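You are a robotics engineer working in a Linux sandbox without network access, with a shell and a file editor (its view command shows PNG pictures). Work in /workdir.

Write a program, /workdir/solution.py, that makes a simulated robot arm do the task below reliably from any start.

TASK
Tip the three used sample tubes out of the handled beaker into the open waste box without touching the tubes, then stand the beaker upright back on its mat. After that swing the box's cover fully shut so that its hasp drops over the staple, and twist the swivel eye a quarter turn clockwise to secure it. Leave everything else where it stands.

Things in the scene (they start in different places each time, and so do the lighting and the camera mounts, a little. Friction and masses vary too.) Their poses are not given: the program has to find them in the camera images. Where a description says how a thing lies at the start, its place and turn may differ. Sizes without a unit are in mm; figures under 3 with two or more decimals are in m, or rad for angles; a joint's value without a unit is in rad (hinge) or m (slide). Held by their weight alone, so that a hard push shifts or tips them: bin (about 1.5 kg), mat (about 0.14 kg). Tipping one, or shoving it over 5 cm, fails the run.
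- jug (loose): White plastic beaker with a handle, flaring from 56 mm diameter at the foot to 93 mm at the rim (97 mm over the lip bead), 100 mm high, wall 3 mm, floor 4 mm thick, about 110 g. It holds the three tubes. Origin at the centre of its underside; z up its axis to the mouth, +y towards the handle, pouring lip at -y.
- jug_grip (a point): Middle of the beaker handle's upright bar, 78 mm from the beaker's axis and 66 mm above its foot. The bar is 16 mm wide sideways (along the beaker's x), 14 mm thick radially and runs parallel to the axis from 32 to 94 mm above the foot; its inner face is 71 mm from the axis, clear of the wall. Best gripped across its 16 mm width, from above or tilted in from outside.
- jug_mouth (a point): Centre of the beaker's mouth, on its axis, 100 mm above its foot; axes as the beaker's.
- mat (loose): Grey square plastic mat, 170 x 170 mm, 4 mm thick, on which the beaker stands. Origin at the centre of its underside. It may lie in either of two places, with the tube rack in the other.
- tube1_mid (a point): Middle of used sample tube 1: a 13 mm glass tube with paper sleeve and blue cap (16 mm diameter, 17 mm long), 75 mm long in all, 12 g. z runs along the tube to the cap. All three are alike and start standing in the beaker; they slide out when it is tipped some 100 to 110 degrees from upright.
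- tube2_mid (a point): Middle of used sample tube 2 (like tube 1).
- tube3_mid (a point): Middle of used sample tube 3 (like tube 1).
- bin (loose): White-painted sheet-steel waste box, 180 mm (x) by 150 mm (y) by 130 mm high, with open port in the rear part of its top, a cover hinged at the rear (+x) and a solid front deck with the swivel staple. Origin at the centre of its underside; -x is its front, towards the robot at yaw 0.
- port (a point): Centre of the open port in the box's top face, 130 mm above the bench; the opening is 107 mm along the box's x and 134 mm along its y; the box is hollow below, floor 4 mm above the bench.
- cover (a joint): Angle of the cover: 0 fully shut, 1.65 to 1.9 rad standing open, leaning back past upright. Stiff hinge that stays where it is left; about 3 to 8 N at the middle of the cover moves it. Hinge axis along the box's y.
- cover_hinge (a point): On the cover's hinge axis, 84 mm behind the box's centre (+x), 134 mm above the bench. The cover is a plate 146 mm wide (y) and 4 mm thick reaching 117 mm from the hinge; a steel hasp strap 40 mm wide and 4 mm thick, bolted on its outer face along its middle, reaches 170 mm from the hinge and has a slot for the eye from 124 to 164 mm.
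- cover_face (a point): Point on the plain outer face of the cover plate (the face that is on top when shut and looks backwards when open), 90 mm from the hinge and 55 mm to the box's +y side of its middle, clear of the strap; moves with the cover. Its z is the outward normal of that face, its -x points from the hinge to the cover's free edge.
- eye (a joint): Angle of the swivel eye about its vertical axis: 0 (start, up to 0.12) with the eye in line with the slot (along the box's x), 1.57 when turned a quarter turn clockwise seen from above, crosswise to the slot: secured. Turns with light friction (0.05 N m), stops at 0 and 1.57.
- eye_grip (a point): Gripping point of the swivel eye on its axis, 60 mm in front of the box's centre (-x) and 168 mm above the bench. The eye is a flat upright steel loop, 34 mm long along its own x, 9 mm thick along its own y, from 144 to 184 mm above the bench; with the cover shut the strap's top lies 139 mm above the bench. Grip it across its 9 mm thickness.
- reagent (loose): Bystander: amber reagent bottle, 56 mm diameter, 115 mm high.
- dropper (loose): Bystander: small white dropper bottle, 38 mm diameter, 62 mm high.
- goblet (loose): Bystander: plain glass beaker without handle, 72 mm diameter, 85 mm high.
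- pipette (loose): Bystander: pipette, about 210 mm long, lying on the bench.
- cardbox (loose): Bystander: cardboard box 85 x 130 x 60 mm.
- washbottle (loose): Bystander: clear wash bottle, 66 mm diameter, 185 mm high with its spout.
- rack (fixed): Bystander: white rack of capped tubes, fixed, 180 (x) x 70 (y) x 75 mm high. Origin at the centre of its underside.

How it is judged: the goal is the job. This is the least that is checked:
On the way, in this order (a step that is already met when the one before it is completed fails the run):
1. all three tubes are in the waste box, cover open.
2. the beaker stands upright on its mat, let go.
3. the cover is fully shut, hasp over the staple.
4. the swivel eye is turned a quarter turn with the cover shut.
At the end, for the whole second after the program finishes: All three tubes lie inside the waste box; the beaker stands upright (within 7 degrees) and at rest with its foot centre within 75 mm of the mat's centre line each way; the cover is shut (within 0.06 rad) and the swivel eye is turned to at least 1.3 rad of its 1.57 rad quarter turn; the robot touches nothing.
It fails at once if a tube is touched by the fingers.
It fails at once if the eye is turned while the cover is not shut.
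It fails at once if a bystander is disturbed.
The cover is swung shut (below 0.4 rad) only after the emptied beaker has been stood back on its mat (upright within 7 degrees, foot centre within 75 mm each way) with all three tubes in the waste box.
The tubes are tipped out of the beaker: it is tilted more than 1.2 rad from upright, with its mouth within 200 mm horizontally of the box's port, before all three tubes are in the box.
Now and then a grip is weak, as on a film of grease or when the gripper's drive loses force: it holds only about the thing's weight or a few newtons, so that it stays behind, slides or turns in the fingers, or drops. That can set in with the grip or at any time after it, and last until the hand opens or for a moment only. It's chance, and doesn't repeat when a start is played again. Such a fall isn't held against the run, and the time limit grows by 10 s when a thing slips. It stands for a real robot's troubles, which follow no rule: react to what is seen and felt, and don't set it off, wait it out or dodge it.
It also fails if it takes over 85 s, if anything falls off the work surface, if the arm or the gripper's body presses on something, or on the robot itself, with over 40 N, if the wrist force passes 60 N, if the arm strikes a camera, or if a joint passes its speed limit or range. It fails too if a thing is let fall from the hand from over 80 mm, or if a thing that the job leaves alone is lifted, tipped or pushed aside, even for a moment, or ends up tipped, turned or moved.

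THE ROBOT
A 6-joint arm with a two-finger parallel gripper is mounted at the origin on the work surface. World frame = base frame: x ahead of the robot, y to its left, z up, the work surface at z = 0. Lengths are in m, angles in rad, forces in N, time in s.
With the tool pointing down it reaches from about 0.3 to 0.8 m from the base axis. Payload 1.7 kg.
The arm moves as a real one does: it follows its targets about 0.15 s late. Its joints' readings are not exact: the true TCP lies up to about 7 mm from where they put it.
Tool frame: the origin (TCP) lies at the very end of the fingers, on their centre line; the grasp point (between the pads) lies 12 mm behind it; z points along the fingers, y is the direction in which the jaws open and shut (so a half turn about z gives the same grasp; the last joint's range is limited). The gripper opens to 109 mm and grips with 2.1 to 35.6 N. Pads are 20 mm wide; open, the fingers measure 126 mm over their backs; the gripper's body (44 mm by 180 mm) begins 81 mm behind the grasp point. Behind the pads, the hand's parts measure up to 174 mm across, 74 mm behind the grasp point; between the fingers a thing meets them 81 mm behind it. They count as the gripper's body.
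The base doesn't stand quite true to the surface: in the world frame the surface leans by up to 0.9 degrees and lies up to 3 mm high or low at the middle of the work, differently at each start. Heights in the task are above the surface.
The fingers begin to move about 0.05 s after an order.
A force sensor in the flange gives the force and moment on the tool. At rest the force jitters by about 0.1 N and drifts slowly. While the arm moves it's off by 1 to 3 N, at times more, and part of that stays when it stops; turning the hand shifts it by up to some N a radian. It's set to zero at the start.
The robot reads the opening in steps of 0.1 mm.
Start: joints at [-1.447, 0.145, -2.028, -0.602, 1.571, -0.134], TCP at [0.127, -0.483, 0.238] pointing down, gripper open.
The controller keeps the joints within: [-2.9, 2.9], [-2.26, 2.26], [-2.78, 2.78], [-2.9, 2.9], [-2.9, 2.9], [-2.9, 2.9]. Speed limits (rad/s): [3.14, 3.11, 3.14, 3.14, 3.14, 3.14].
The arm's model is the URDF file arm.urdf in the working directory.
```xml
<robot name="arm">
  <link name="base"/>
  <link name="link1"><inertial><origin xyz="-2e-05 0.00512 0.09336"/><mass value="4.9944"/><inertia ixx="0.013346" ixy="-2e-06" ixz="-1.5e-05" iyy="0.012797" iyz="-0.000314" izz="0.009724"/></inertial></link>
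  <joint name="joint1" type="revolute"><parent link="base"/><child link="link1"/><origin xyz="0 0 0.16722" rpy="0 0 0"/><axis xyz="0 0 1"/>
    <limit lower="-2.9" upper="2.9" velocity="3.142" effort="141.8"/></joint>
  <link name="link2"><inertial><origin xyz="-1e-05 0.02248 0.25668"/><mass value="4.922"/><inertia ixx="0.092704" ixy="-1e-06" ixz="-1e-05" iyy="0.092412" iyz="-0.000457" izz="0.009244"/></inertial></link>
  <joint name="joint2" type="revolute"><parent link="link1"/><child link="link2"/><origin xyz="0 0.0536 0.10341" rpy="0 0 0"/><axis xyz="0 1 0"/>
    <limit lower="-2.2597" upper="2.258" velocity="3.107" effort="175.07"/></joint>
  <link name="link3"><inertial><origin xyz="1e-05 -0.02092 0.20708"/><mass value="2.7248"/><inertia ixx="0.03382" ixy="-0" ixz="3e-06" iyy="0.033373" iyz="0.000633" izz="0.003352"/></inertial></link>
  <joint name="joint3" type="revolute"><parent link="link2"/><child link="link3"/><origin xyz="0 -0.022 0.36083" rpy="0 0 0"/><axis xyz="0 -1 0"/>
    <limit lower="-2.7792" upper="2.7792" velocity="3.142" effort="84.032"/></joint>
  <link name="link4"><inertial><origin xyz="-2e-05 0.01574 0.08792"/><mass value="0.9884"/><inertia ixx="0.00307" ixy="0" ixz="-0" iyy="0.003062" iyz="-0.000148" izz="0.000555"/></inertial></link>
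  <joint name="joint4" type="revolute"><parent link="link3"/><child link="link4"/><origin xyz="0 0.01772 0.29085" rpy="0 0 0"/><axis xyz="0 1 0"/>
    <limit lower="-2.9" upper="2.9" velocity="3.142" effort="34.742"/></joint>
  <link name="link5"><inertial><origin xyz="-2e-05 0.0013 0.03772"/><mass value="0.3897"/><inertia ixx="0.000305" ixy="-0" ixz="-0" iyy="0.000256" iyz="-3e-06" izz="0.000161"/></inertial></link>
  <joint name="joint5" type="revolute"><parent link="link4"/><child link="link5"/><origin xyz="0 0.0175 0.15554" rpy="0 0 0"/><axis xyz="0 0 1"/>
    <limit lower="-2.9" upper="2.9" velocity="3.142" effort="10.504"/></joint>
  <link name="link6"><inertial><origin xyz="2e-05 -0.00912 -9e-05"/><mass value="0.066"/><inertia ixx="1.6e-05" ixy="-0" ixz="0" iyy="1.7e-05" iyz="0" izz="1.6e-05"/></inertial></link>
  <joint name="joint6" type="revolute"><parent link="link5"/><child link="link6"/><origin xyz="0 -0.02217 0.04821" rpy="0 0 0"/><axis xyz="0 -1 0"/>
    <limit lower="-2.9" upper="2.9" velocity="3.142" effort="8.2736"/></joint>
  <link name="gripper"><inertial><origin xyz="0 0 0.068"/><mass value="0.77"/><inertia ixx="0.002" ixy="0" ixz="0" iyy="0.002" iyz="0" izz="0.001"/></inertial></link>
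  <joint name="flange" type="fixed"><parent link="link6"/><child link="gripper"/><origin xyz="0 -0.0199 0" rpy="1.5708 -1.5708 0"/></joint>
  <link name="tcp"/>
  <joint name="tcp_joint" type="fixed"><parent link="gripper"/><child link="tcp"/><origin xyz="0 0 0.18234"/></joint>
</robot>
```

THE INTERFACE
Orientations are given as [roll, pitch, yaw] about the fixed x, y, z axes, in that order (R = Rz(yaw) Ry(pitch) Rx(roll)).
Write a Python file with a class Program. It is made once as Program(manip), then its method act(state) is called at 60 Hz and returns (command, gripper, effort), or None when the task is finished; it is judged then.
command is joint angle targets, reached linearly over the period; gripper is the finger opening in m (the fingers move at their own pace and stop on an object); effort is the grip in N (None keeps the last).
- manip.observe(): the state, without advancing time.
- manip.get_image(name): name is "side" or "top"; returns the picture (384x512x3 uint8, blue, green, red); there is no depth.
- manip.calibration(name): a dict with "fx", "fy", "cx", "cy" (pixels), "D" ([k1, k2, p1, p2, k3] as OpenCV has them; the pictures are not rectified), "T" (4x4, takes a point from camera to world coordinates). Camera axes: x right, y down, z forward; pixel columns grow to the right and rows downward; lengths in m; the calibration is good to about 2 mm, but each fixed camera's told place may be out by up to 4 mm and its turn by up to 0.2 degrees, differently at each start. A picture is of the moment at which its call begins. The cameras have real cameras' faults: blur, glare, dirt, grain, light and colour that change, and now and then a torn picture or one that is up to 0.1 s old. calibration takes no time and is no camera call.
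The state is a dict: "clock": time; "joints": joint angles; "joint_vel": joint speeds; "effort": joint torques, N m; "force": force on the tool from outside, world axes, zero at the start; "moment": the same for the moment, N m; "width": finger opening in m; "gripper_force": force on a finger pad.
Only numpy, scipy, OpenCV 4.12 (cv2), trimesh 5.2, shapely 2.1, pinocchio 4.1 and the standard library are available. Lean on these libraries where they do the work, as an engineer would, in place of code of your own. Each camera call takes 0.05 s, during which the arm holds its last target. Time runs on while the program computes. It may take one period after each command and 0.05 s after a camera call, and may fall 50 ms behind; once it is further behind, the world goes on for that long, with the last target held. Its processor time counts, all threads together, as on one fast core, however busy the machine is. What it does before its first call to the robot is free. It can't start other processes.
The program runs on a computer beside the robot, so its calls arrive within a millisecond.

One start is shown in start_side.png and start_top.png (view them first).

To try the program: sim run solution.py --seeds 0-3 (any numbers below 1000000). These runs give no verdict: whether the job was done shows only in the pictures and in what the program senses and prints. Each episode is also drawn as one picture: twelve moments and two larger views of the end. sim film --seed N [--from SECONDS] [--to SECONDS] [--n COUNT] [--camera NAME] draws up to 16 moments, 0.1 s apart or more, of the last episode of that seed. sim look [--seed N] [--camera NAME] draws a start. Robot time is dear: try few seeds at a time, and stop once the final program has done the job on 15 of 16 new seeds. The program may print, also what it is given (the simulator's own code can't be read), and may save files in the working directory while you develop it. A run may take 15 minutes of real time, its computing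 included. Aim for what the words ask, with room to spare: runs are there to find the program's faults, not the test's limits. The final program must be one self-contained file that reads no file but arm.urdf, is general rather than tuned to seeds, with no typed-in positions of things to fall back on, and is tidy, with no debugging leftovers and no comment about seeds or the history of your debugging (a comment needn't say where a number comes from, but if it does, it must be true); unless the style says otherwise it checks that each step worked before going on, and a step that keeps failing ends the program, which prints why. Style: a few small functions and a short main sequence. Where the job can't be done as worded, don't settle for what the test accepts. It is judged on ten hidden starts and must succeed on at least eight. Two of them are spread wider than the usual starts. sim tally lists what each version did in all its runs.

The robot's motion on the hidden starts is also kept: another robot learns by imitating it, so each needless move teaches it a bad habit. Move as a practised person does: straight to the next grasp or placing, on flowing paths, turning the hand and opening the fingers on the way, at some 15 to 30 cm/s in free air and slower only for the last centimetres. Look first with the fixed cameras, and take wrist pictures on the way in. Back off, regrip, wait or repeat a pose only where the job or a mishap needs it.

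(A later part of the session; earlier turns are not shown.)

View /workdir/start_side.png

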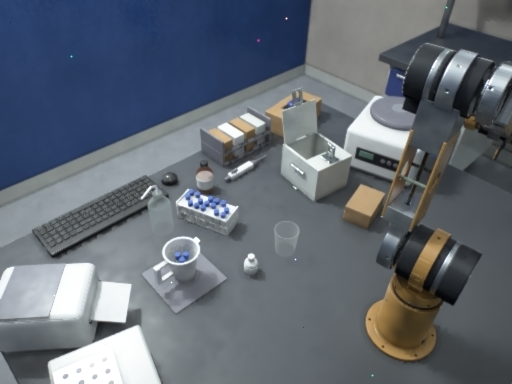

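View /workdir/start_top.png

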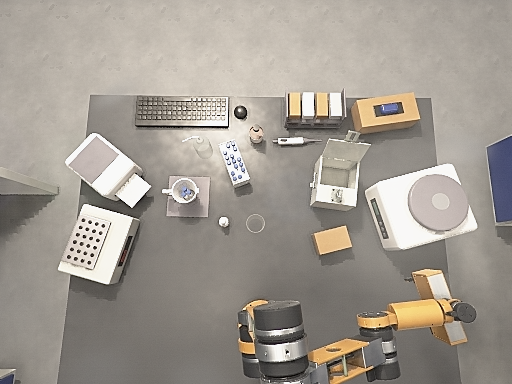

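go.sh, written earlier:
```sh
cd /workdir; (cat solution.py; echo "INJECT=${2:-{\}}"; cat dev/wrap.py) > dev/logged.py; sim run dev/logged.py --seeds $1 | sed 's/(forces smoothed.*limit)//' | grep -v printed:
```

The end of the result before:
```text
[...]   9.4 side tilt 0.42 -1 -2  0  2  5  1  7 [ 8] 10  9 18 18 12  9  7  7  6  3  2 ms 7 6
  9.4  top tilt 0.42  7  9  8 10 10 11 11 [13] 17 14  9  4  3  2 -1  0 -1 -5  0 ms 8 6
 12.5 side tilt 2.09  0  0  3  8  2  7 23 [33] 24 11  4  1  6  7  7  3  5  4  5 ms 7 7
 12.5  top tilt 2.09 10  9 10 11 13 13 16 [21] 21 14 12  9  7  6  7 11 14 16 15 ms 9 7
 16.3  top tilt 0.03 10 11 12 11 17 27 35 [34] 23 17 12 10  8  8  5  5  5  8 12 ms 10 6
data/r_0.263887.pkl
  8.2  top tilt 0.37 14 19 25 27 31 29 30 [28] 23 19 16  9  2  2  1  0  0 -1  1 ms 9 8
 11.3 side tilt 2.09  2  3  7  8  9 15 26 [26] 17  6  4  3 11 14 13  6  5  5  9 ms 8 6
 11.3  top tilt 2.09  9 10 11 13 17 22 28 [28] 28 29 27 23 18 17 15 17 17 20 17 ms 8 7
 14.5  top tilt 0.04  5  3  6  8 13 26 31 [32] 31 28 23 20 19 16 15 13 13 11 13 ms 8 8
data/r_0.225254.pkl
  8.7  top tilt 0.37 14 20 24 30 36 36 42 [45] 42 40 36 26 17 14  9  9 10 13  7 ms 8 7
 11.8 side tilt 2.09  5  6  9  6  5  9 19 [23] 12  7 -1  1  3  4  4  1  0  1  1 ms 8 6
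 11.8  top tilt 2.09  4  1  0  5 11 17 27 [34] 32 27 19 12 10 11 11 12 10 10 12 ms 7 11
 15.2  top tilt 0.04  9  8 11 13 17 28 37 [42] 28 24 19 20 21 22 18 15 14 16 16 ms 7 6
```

```bash
cd /workdir; python3 - <<'E'
import pickle,glob,os,numpy as np
for f in sorted(glob.glob('data/r_*'),key=os.path.getmtime)[-8:]:
    t=np.array([l[1]['clock'] for l in pickle.load(open(f,'rb'))['log']]); d=np.diff(t); print(' '.join('%.1f:%d'%(a,b*1000) for a,b in zip(t,d) if b>.02))
E
PYTHONPATH=dev python3 - <<'E'
from ed import *
rep('''DATA, TCP = ARM''','''ARM.jointPlacements[1].translation += np.array([0.004, -0.001, 0.003])   # the hand's mean offset from the cameras' frame
DATA, TCP = ARM''')
rep("pose(0.018 * X, heading","pose(0.022 * X, heading")
rep("self.weight(jug) < 0.6","self.weight(jug) < 0.75")
rep('doubt or self.pitch(["top"]),','doubt or self.pitch(["top"]) > 0.3,')
cut("        before = refine([self.first","        return raised(box, self.hand",'''        box = best_fit(self.look(), box_edges, self.box @ pose(np.outer((0, -0.025), X)), 0.2)
        if box is None or norm(apply(box, EYE) - apply(self.box, EYE)) < 0.007:
            box = self.box
''')
rep('''        self.opening, start, grasp = 0.036, 0.05, self.find_eye()
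        yield from self.move((raised(fk(self.q), 0.018), 0.1), (grasp @ pose(turn=start * Z), 0.12), blend=0.35)
''','''        start, grasp = 0.05, self.find_eye()
        yield from self.move((raised(fk(self.q), 0.018), 0.08), (grasp @ pose(turn=start * Z), 0.12),
                             fingers=(self.hand[2, 3] + 0.002, 0.036), blend=0.35)
''')
rep("until=self.narrow_fingers)","fingers=(0.16, 0.014))")
cut("    def narrow_fingers","    def find_eye","")
rep('''until=lambda: False, blend=0.5):
        """Returns whether until() cut the move short."""
        for self.q in joint_path(self.q, legs, blend):
''','''until=lambda: False, fingers=None, blend=0.5):
        """Returns whether until() cut the move short. fingers is a height and the opening to take once above it."""
        for self.q in joint_path(self.q, legs, blend):
            if fingers and self.hand[2, 3] > fingers[0]:
                self.opening = fingers[1]
''')
save()
E
bash dev/go.sh 20-27; python3 dev/an.py 8; python3 dev/ey.py 8; sim tally | tail -2;  python3 -c "
import cv2,numpy as np; cv2.imwrite('pics/z.png',np.vstack([cv2.imread('pics/plot.png')[:660],cv2.imread('pics/end.png')]))"
```

View /workdir/pics/z.png

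```text
0.0:1050 8.7:175 11.8:250 15.2:125 17.1:66 23.2:66
0.0:1408 9.5:66 10.0:116 13.2:174 17.3:166 19.3:66 25.8:66
0.0:991 8.9:66 9.4:116 12.5:166 16.3:66 18.2:66 24.8:66
0.0:1141 8.5:150 9.8:474 14.6:66 17.7:116 21.3:66 23.2:66 24.4:483 31.0:66
0.0:1125 8.2:200 11.3:208 14.5:66 16.4:66 22.7:66
0.0:1391 7.9:200 10.9:116 13.7:116 15.6:66 21.6:66
0.0:658 8.2:175 11.4:208 15.1:141 17.0:66 23.8:66
0.0:2033 9.0:66 11.9:116 15.2:66 17.1:66 23.1:66
seed 20: ran (26.42 s, 1.16 s of it while the program computed)
  peaks : {'wrist_N': 21.06, 'joint_speed': 0.51}
    0.232809 take_@0.0 pour_@5.2 pitcht@7.0=0.00 pitch@9.7=0.00 pitcht@12.6=0.00 inspe@14.5 shut_@14.5 turn_@19.7 eye[0. 0. 0.] Wmin 1.22
seed 21: stopped at 20.89 s: the arm or the gripper's body pressed on something with over 40 N (gripper body/arm wrist3 on washbottle_c1) (20.89 s, 1.16 s of it while the program computed)
  peaks : {'wrist_N': 40.89, 'joint_speed': 0.51}
    Slip: the hand does not bear the beaker's weight
seed 22: ran (39.17 s, 1.18 s of it while the program computed)
  peaks : {'wrist_N': 21.14, 'joint_speed': 0.51}
    Slip: the handle is not held
    0.225653 take_@0.0 pour_@6.0 stand@7.2 pitch@9.1=0.00 inspe@13.0 take_@14.2 pour_@16.5 pitcht@18.6=-0.78 pitch@21.5=0.00 pitcht@24.8=0.00 inspe@26.7 shut_@26.7 turn_@32.7 eye[ 0.  0. -2.] Wmin 1.29
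seed 23: ran (29.42 s, 1.07 s of it while the program computed)
  peaks : {'wrist_N': 20.48, 'joint_speed': 0.51}
    0.228220 take_@0.0 pour_@6.4 pitcht@8.5=-0.52 pitch@11.5=0.00 pitcht@14.9=0.00 inspe@16.9 shut_@16.9 turn_@22.9 eye[0. 0. 3.] Wmin 1.34
seed 24: ran (29.92 s, 0.72 s of it while the program computed)
  peaks : {'wrist_N': 17.86, 'joint_speed': 0.51}
    0.222951 take_@0.0 pour_@6.2 pitcht@8.3=0.00 pitch@11.4=0.00 pitcht@15.1=0.00 inspe@17.1 shut_@17.1 turn_@23.4 eye[-0.  0. -6.] Wmin 1.03
seed 25: ran (29.31 s, 0.69 s of it while the program computed)
  peaks : {'wrist_N': 17.35, 'joint_speed': 0.51}
    0.235206 take_@0.0 pour_@5.9 pitcht@8.0=0.00 pitch@11.1=0.00 pitcht@14.8=0.00 inspe@16.8 shut_@16.8 turn_@23.0 eye[ 0.  0. -2.] Wmin 1.46
seed 26: ran (28.48 s, 0.6 s of it while the program computed)
  peaks : {'wrist_N': 22.95, 'joint_speed': 0.51}
    0.253660 take_@0.0 pour_@5.7 pitcht@7.8=0.00 pitch@10.9=0.00 pitcht@14.1=0.00 inspe@16.0 shut_@16.0 turn_@21.9 eye[ 0.  0. -3.] Wmin 1.04
seed 27: stopped at 5.73 s: the arm or the gripper's body pressed on something with over 40 N (gripper body/arm wrist3 on labelprinter_c0) (5.73 s, 0.51 s of it while the program computed)
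  peaks : {'wrist_N': 65.61, 'joint_speed': 0.42}
seed 20 drawn, picture: /workdir/pics/film_54_20.png
seed 21 drawn, picture: /workdir/pics/film_54_21.png
seed 22 drawn, picture: /workdir/pics/film_54_22.png
seed 23 drawn, picture: /workdir/pics/film_54_23.png
seed 24 drawn, picture: /workdir/pics/film_54_24.png
seed 25 drawn, picture: /workdir/pics/film_54_25.png
seed 26 drawn, picture: /workdir/pics/film_54_26.png
seed 27 drawn, picture: /workdir/pics/film_54_27.png
8 run
0.201417 box moved [8. 9.] -0.048 jug score 0.50/0.50 blue 0.037/0.203 [0.45 0.27] 0.81 [ 0.57 -0.18] -0.14
0.250814 box moved [3. 8.] -0.0 jug score 0.58/0.52 blue 0.039/0.242 [0.59 0.12] 0.0 [ 0.48 -0.25] 0.12
0.232809 box moved [ 4. -2.] 0.022 jug score 0.58/0.58 blue 0.010/0.206 [ 0.57 -0.08] 0.69 [ 0.47 -0.28] 0.01
0.228220 box moved [ 3. -2.] 0.019 jug score 0.50/0.49 blue 0.077/0.211 [0.54 0.22] 0.18 [ 0.46 -0.24] -0.15
0.225653 box moved [-1. -3.] 0.012 jug score 0.56/0.49 blue 0.028/0.218 [0.56 0.17] 0.28 [ 0.48 -0.23] 0.05
0.222951 box moved [-4. -7.] -0.01 jug score 0.40/0.51 blue 0.057/0.176 [0.51 0.28] -0.3 [ 0.57 -0.16] -0.01
0.235206 box moved [-5. -4.] -0.003 jug score 0.50/0.46 blue 0.028/0.185 [0.46 0.22] 0.41 [ 0.55 -0.19] -0.04
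0.253660 box moved [-4. -9.] 0.019 jug score 0.59/0.52 blue 0.015/0.241 [0.6  0.16] 0.2 [ 0.43 -0.21] 0.09
0.201417 now [4. 2.] hand [-1.  1.] handle [6. 1.] at [-53.   2.] w 11.2 shift [0.1 3.2] ease [-2.9 -1.7] end side [ 6. 16.] top [12. 11.]
0.250814 now [1. 0.] hand [-3. -1.] handle [ 3. -3.] at [-55.  -1.] w 29.6 shift [ 0.6 12.3] ease [-3.3 -3. ] end side [4. 4.] top [5. 9.]
0.232809 now [1. 0.] hand [ 2. -2.] handle [ 1. -3.] at [-6. -0.] w 10.4 shift [-54.3   3. ] ease [ 0.6 -0.8] end side [ 5. -6.] top [ 5. -2.]
0.228220 now [ 3. -0.] hand [-2. -6.] handle [ 0. -6.] at [-5. -0.] w 11.2 shift [-54.4   3.3] ease [ 3.2 -0.2] end side [ 3. -6.] top [ 3. -2.]
0.225653 now [ 2. -1.] hand [-4. -2.] handle [1. 2.] at [-6. -0.] w 8.8 shift [-54.4   0.1] ease [3.6 1.7] end side [-0. -6.] top [ 0. -4.]
0.222951 now [5. 1.] hand [-5.  6.] handle [-18.  -1.] at [-6. -0.] w 18.4 shift [-54.7  -6.8] ease [1.3 4.3] end side [-2. -6.] top [-4. -6.]
0.235206 now [ 2. -0.] hand [-4.  3.] handle [ 4. -5.] at [-6. -0.] w 8.8 shift [-54.4   0.1] ease [2.6 1.4] end side [-2. -7.] top [-7. -4.]
0.253660 now [3. 1.] hand [-4.  2.] handle [ 1. -1.] at [-6. -0.] w 12.8 shift [-54.7  -3.9] ease [0.4 0.8] end side [  0. -13.] top [ -1. -10.]
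version 9, dev/logged.py: 8 runs, on seeds 20-27; peak wrist force 66 N, highest fall 116 mm, largest shift of a thing to be left alone 8 mm
The program as it stands hasn't run.
```

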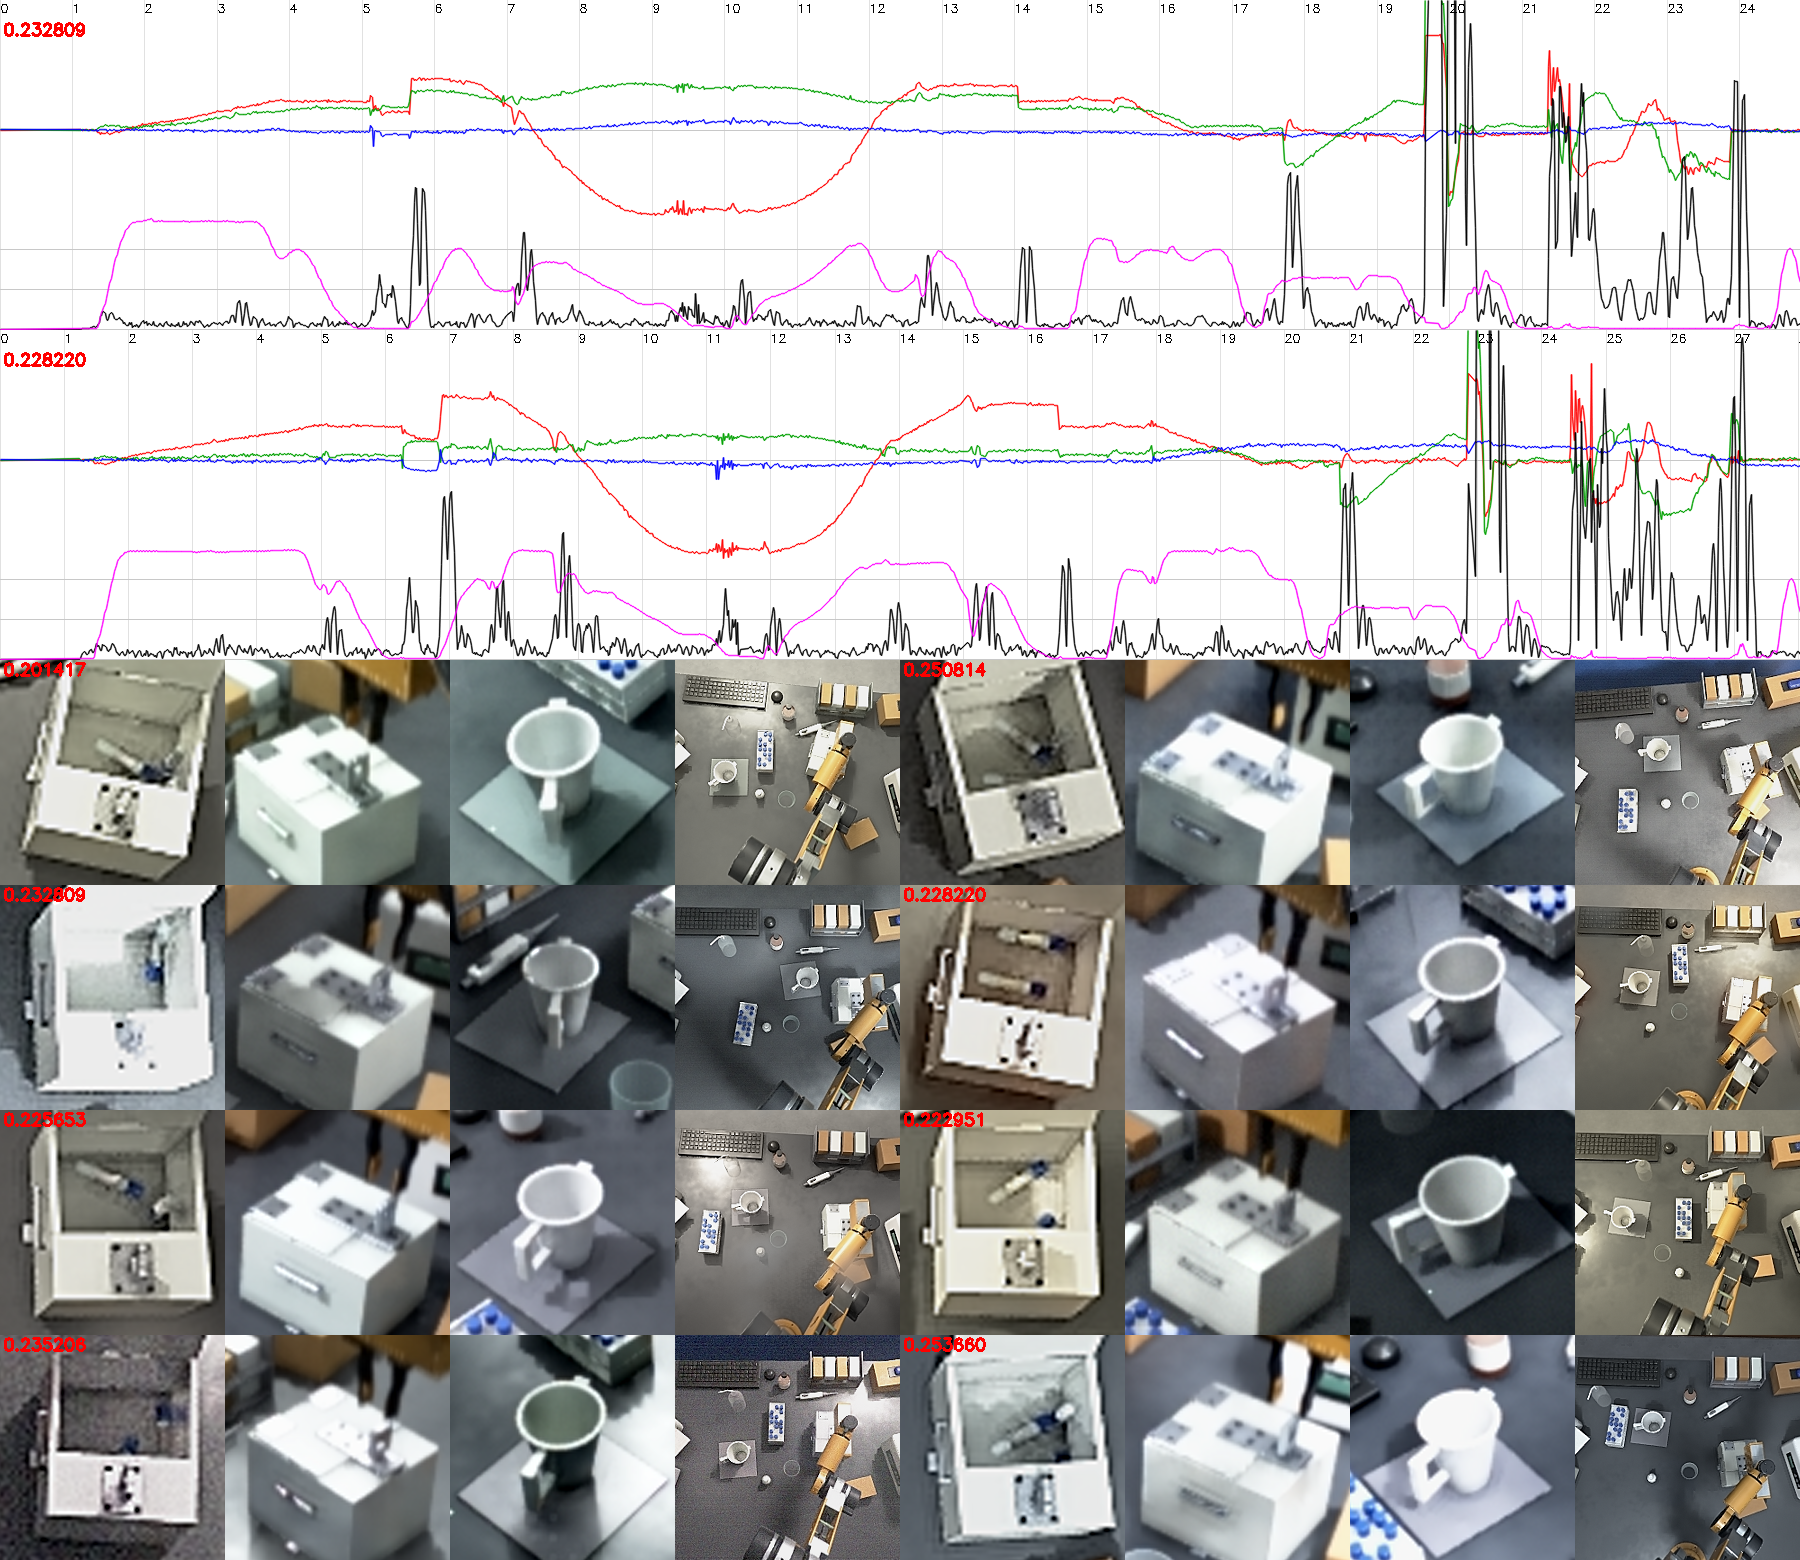

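View /workdir/pics/film_54_21.png

View /workdir/pics/film_54_27.png

```bash
cd /workdir; sim film --seed 21 --from 11 --to 20 --n 16 --camera top; sim run dev/grab.py --seeds 21,27 | grep TAG; python3 - <<'E'
import sys; sys.path.insert(0,'dev')
from an import *
d=pickle.load(open('data/r_0.225653.pkl','rb'))
for ph,s,c in d['log'][::3]:
    if 6.9<s['clock']<8.1: print('%.2f'%s['clock'],round(1000*fk(s['joints'])[2,3]),s['moment'],'%.1f %.1f'%(s['width']*1000,s['gripper_force']))
E
python3 dev/pp.py data/r_0.225653.pkl
```

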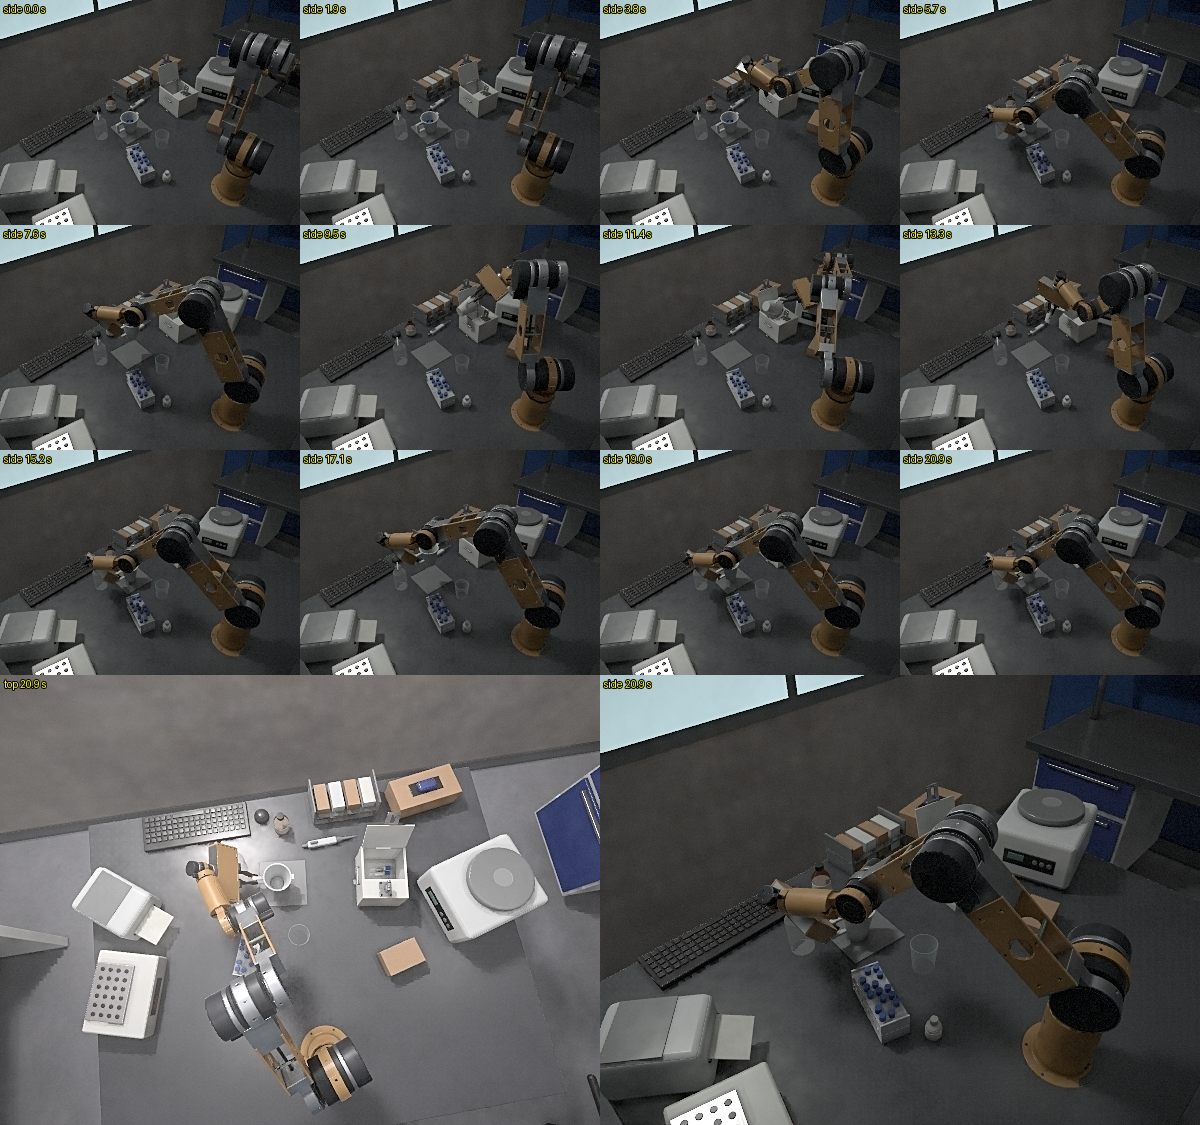

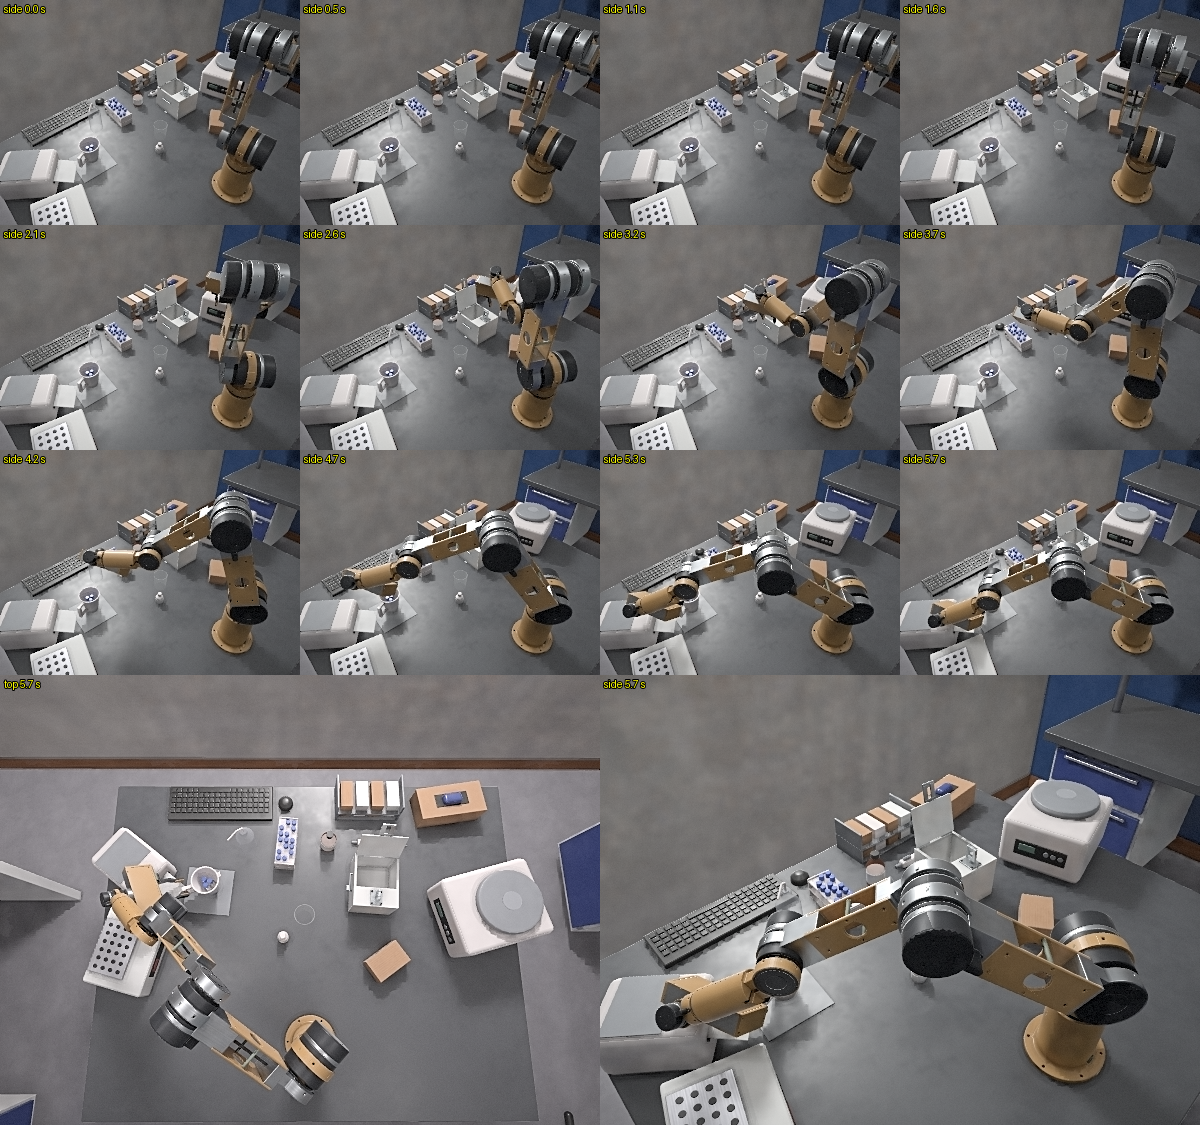

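```text
picture: /workdir/pics/part_2_21.png
    TAG 0.261159
    TAG 0.209718
6.91 108 [ 0.63  0.19 -0.01] 15.9 34.8
6.96 117 [ 0.62  0.17 -0.  ] 15.9 34.8
7.01 126 [ 0.61  0.18 -0.01] 15.9 34.8
7.06 136 [ 0.62  0.17 -0.02] 15.9 34.8
7.11 146 [ 0.6   0.16 -0.03] 15.9 34.8
7.16 156 [ 0.37  0.01 -0.03] 15.7 35.0
7.21 166 [ 0.35  0.12 -0.04] 15.9 12.6
7.26 175 [0.54 0.13 0.01] 15.7 35.0
7.31 184 [0.5  0.16 0.  ] 15.7 35.0
7.36 190 [ 0.45  0.15 -0.02] 15.7 35.0
7.41 192 [ 0.51  0.19 -0.02] 15.7 35.0
7.46 192 [ 0.53  0.19 -0.01] 15.7 35.0
7.51 191 [ 0.59  0.21 -0.03] 15.7 35.0
7.56 190 [ 0.58  0.19 -0.02] 15.7 35.0
7.61 190 [ 0.57  0.18 -0.02] 15.7 35.0
7.66 190 [ 0.57  0.18 -0.02] 15.7 35.0
7.71 190 [ 0.58  0.18 -0.  ] 15.7 35.0
7.76 190 [0.58 0.17 0.01] 15.7 35.0
7.81 189 [0.58 0.16 0.01] 15.7 35.0
7.86 189 [ 0.58  0.17 -0.01] 15.7 35.0
7.91 189 [ 0.6   0.2  -0.03] 15.7 35.0
7.96 191 [ 0.59  0.19 -0.03] 15.7 35.0
8.01 193 [ 0.57  0.16 -0.03] 15.7 35.0
8.06 196 [ 0.56  0.17 -0.03] 15.7 35.0
data/r_0.225653.pkl
  9.1 side tilt 0.00  5  2  4  4  2  5  7 [ 6]  1  1  1  7  7  2 -1 -3 -3 -2 -2 ms 20 16
  9.1  top tilt 0.00  7  8 12 14 16 20 21 [17] 12 14 14 19 17 14 14 15 13 14 12 ms 16 10
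 18.6  top tilt 0.37 36 48 46 46 45 39 40 [40] 34 27 22 14  9  4  3  7  5  0  1 ms 12 16
 21.5 side tilt 2.09  6  9 13 18 25 35 40 [42] 35 21 15 12 16 18 13  8  2  1  7 ms 13 12
 21.5  top tilt 2.09  9 10 10 13 18 25 31 [32] 30 25 20 16 12  6  8 12 12 13 12 ms 23 6
 24.8  top tilt 0.05  8  9 12 16 21 25 29 [31] 30 27 25 22 22 16 12  9 10  8  9 ms 7 5
```

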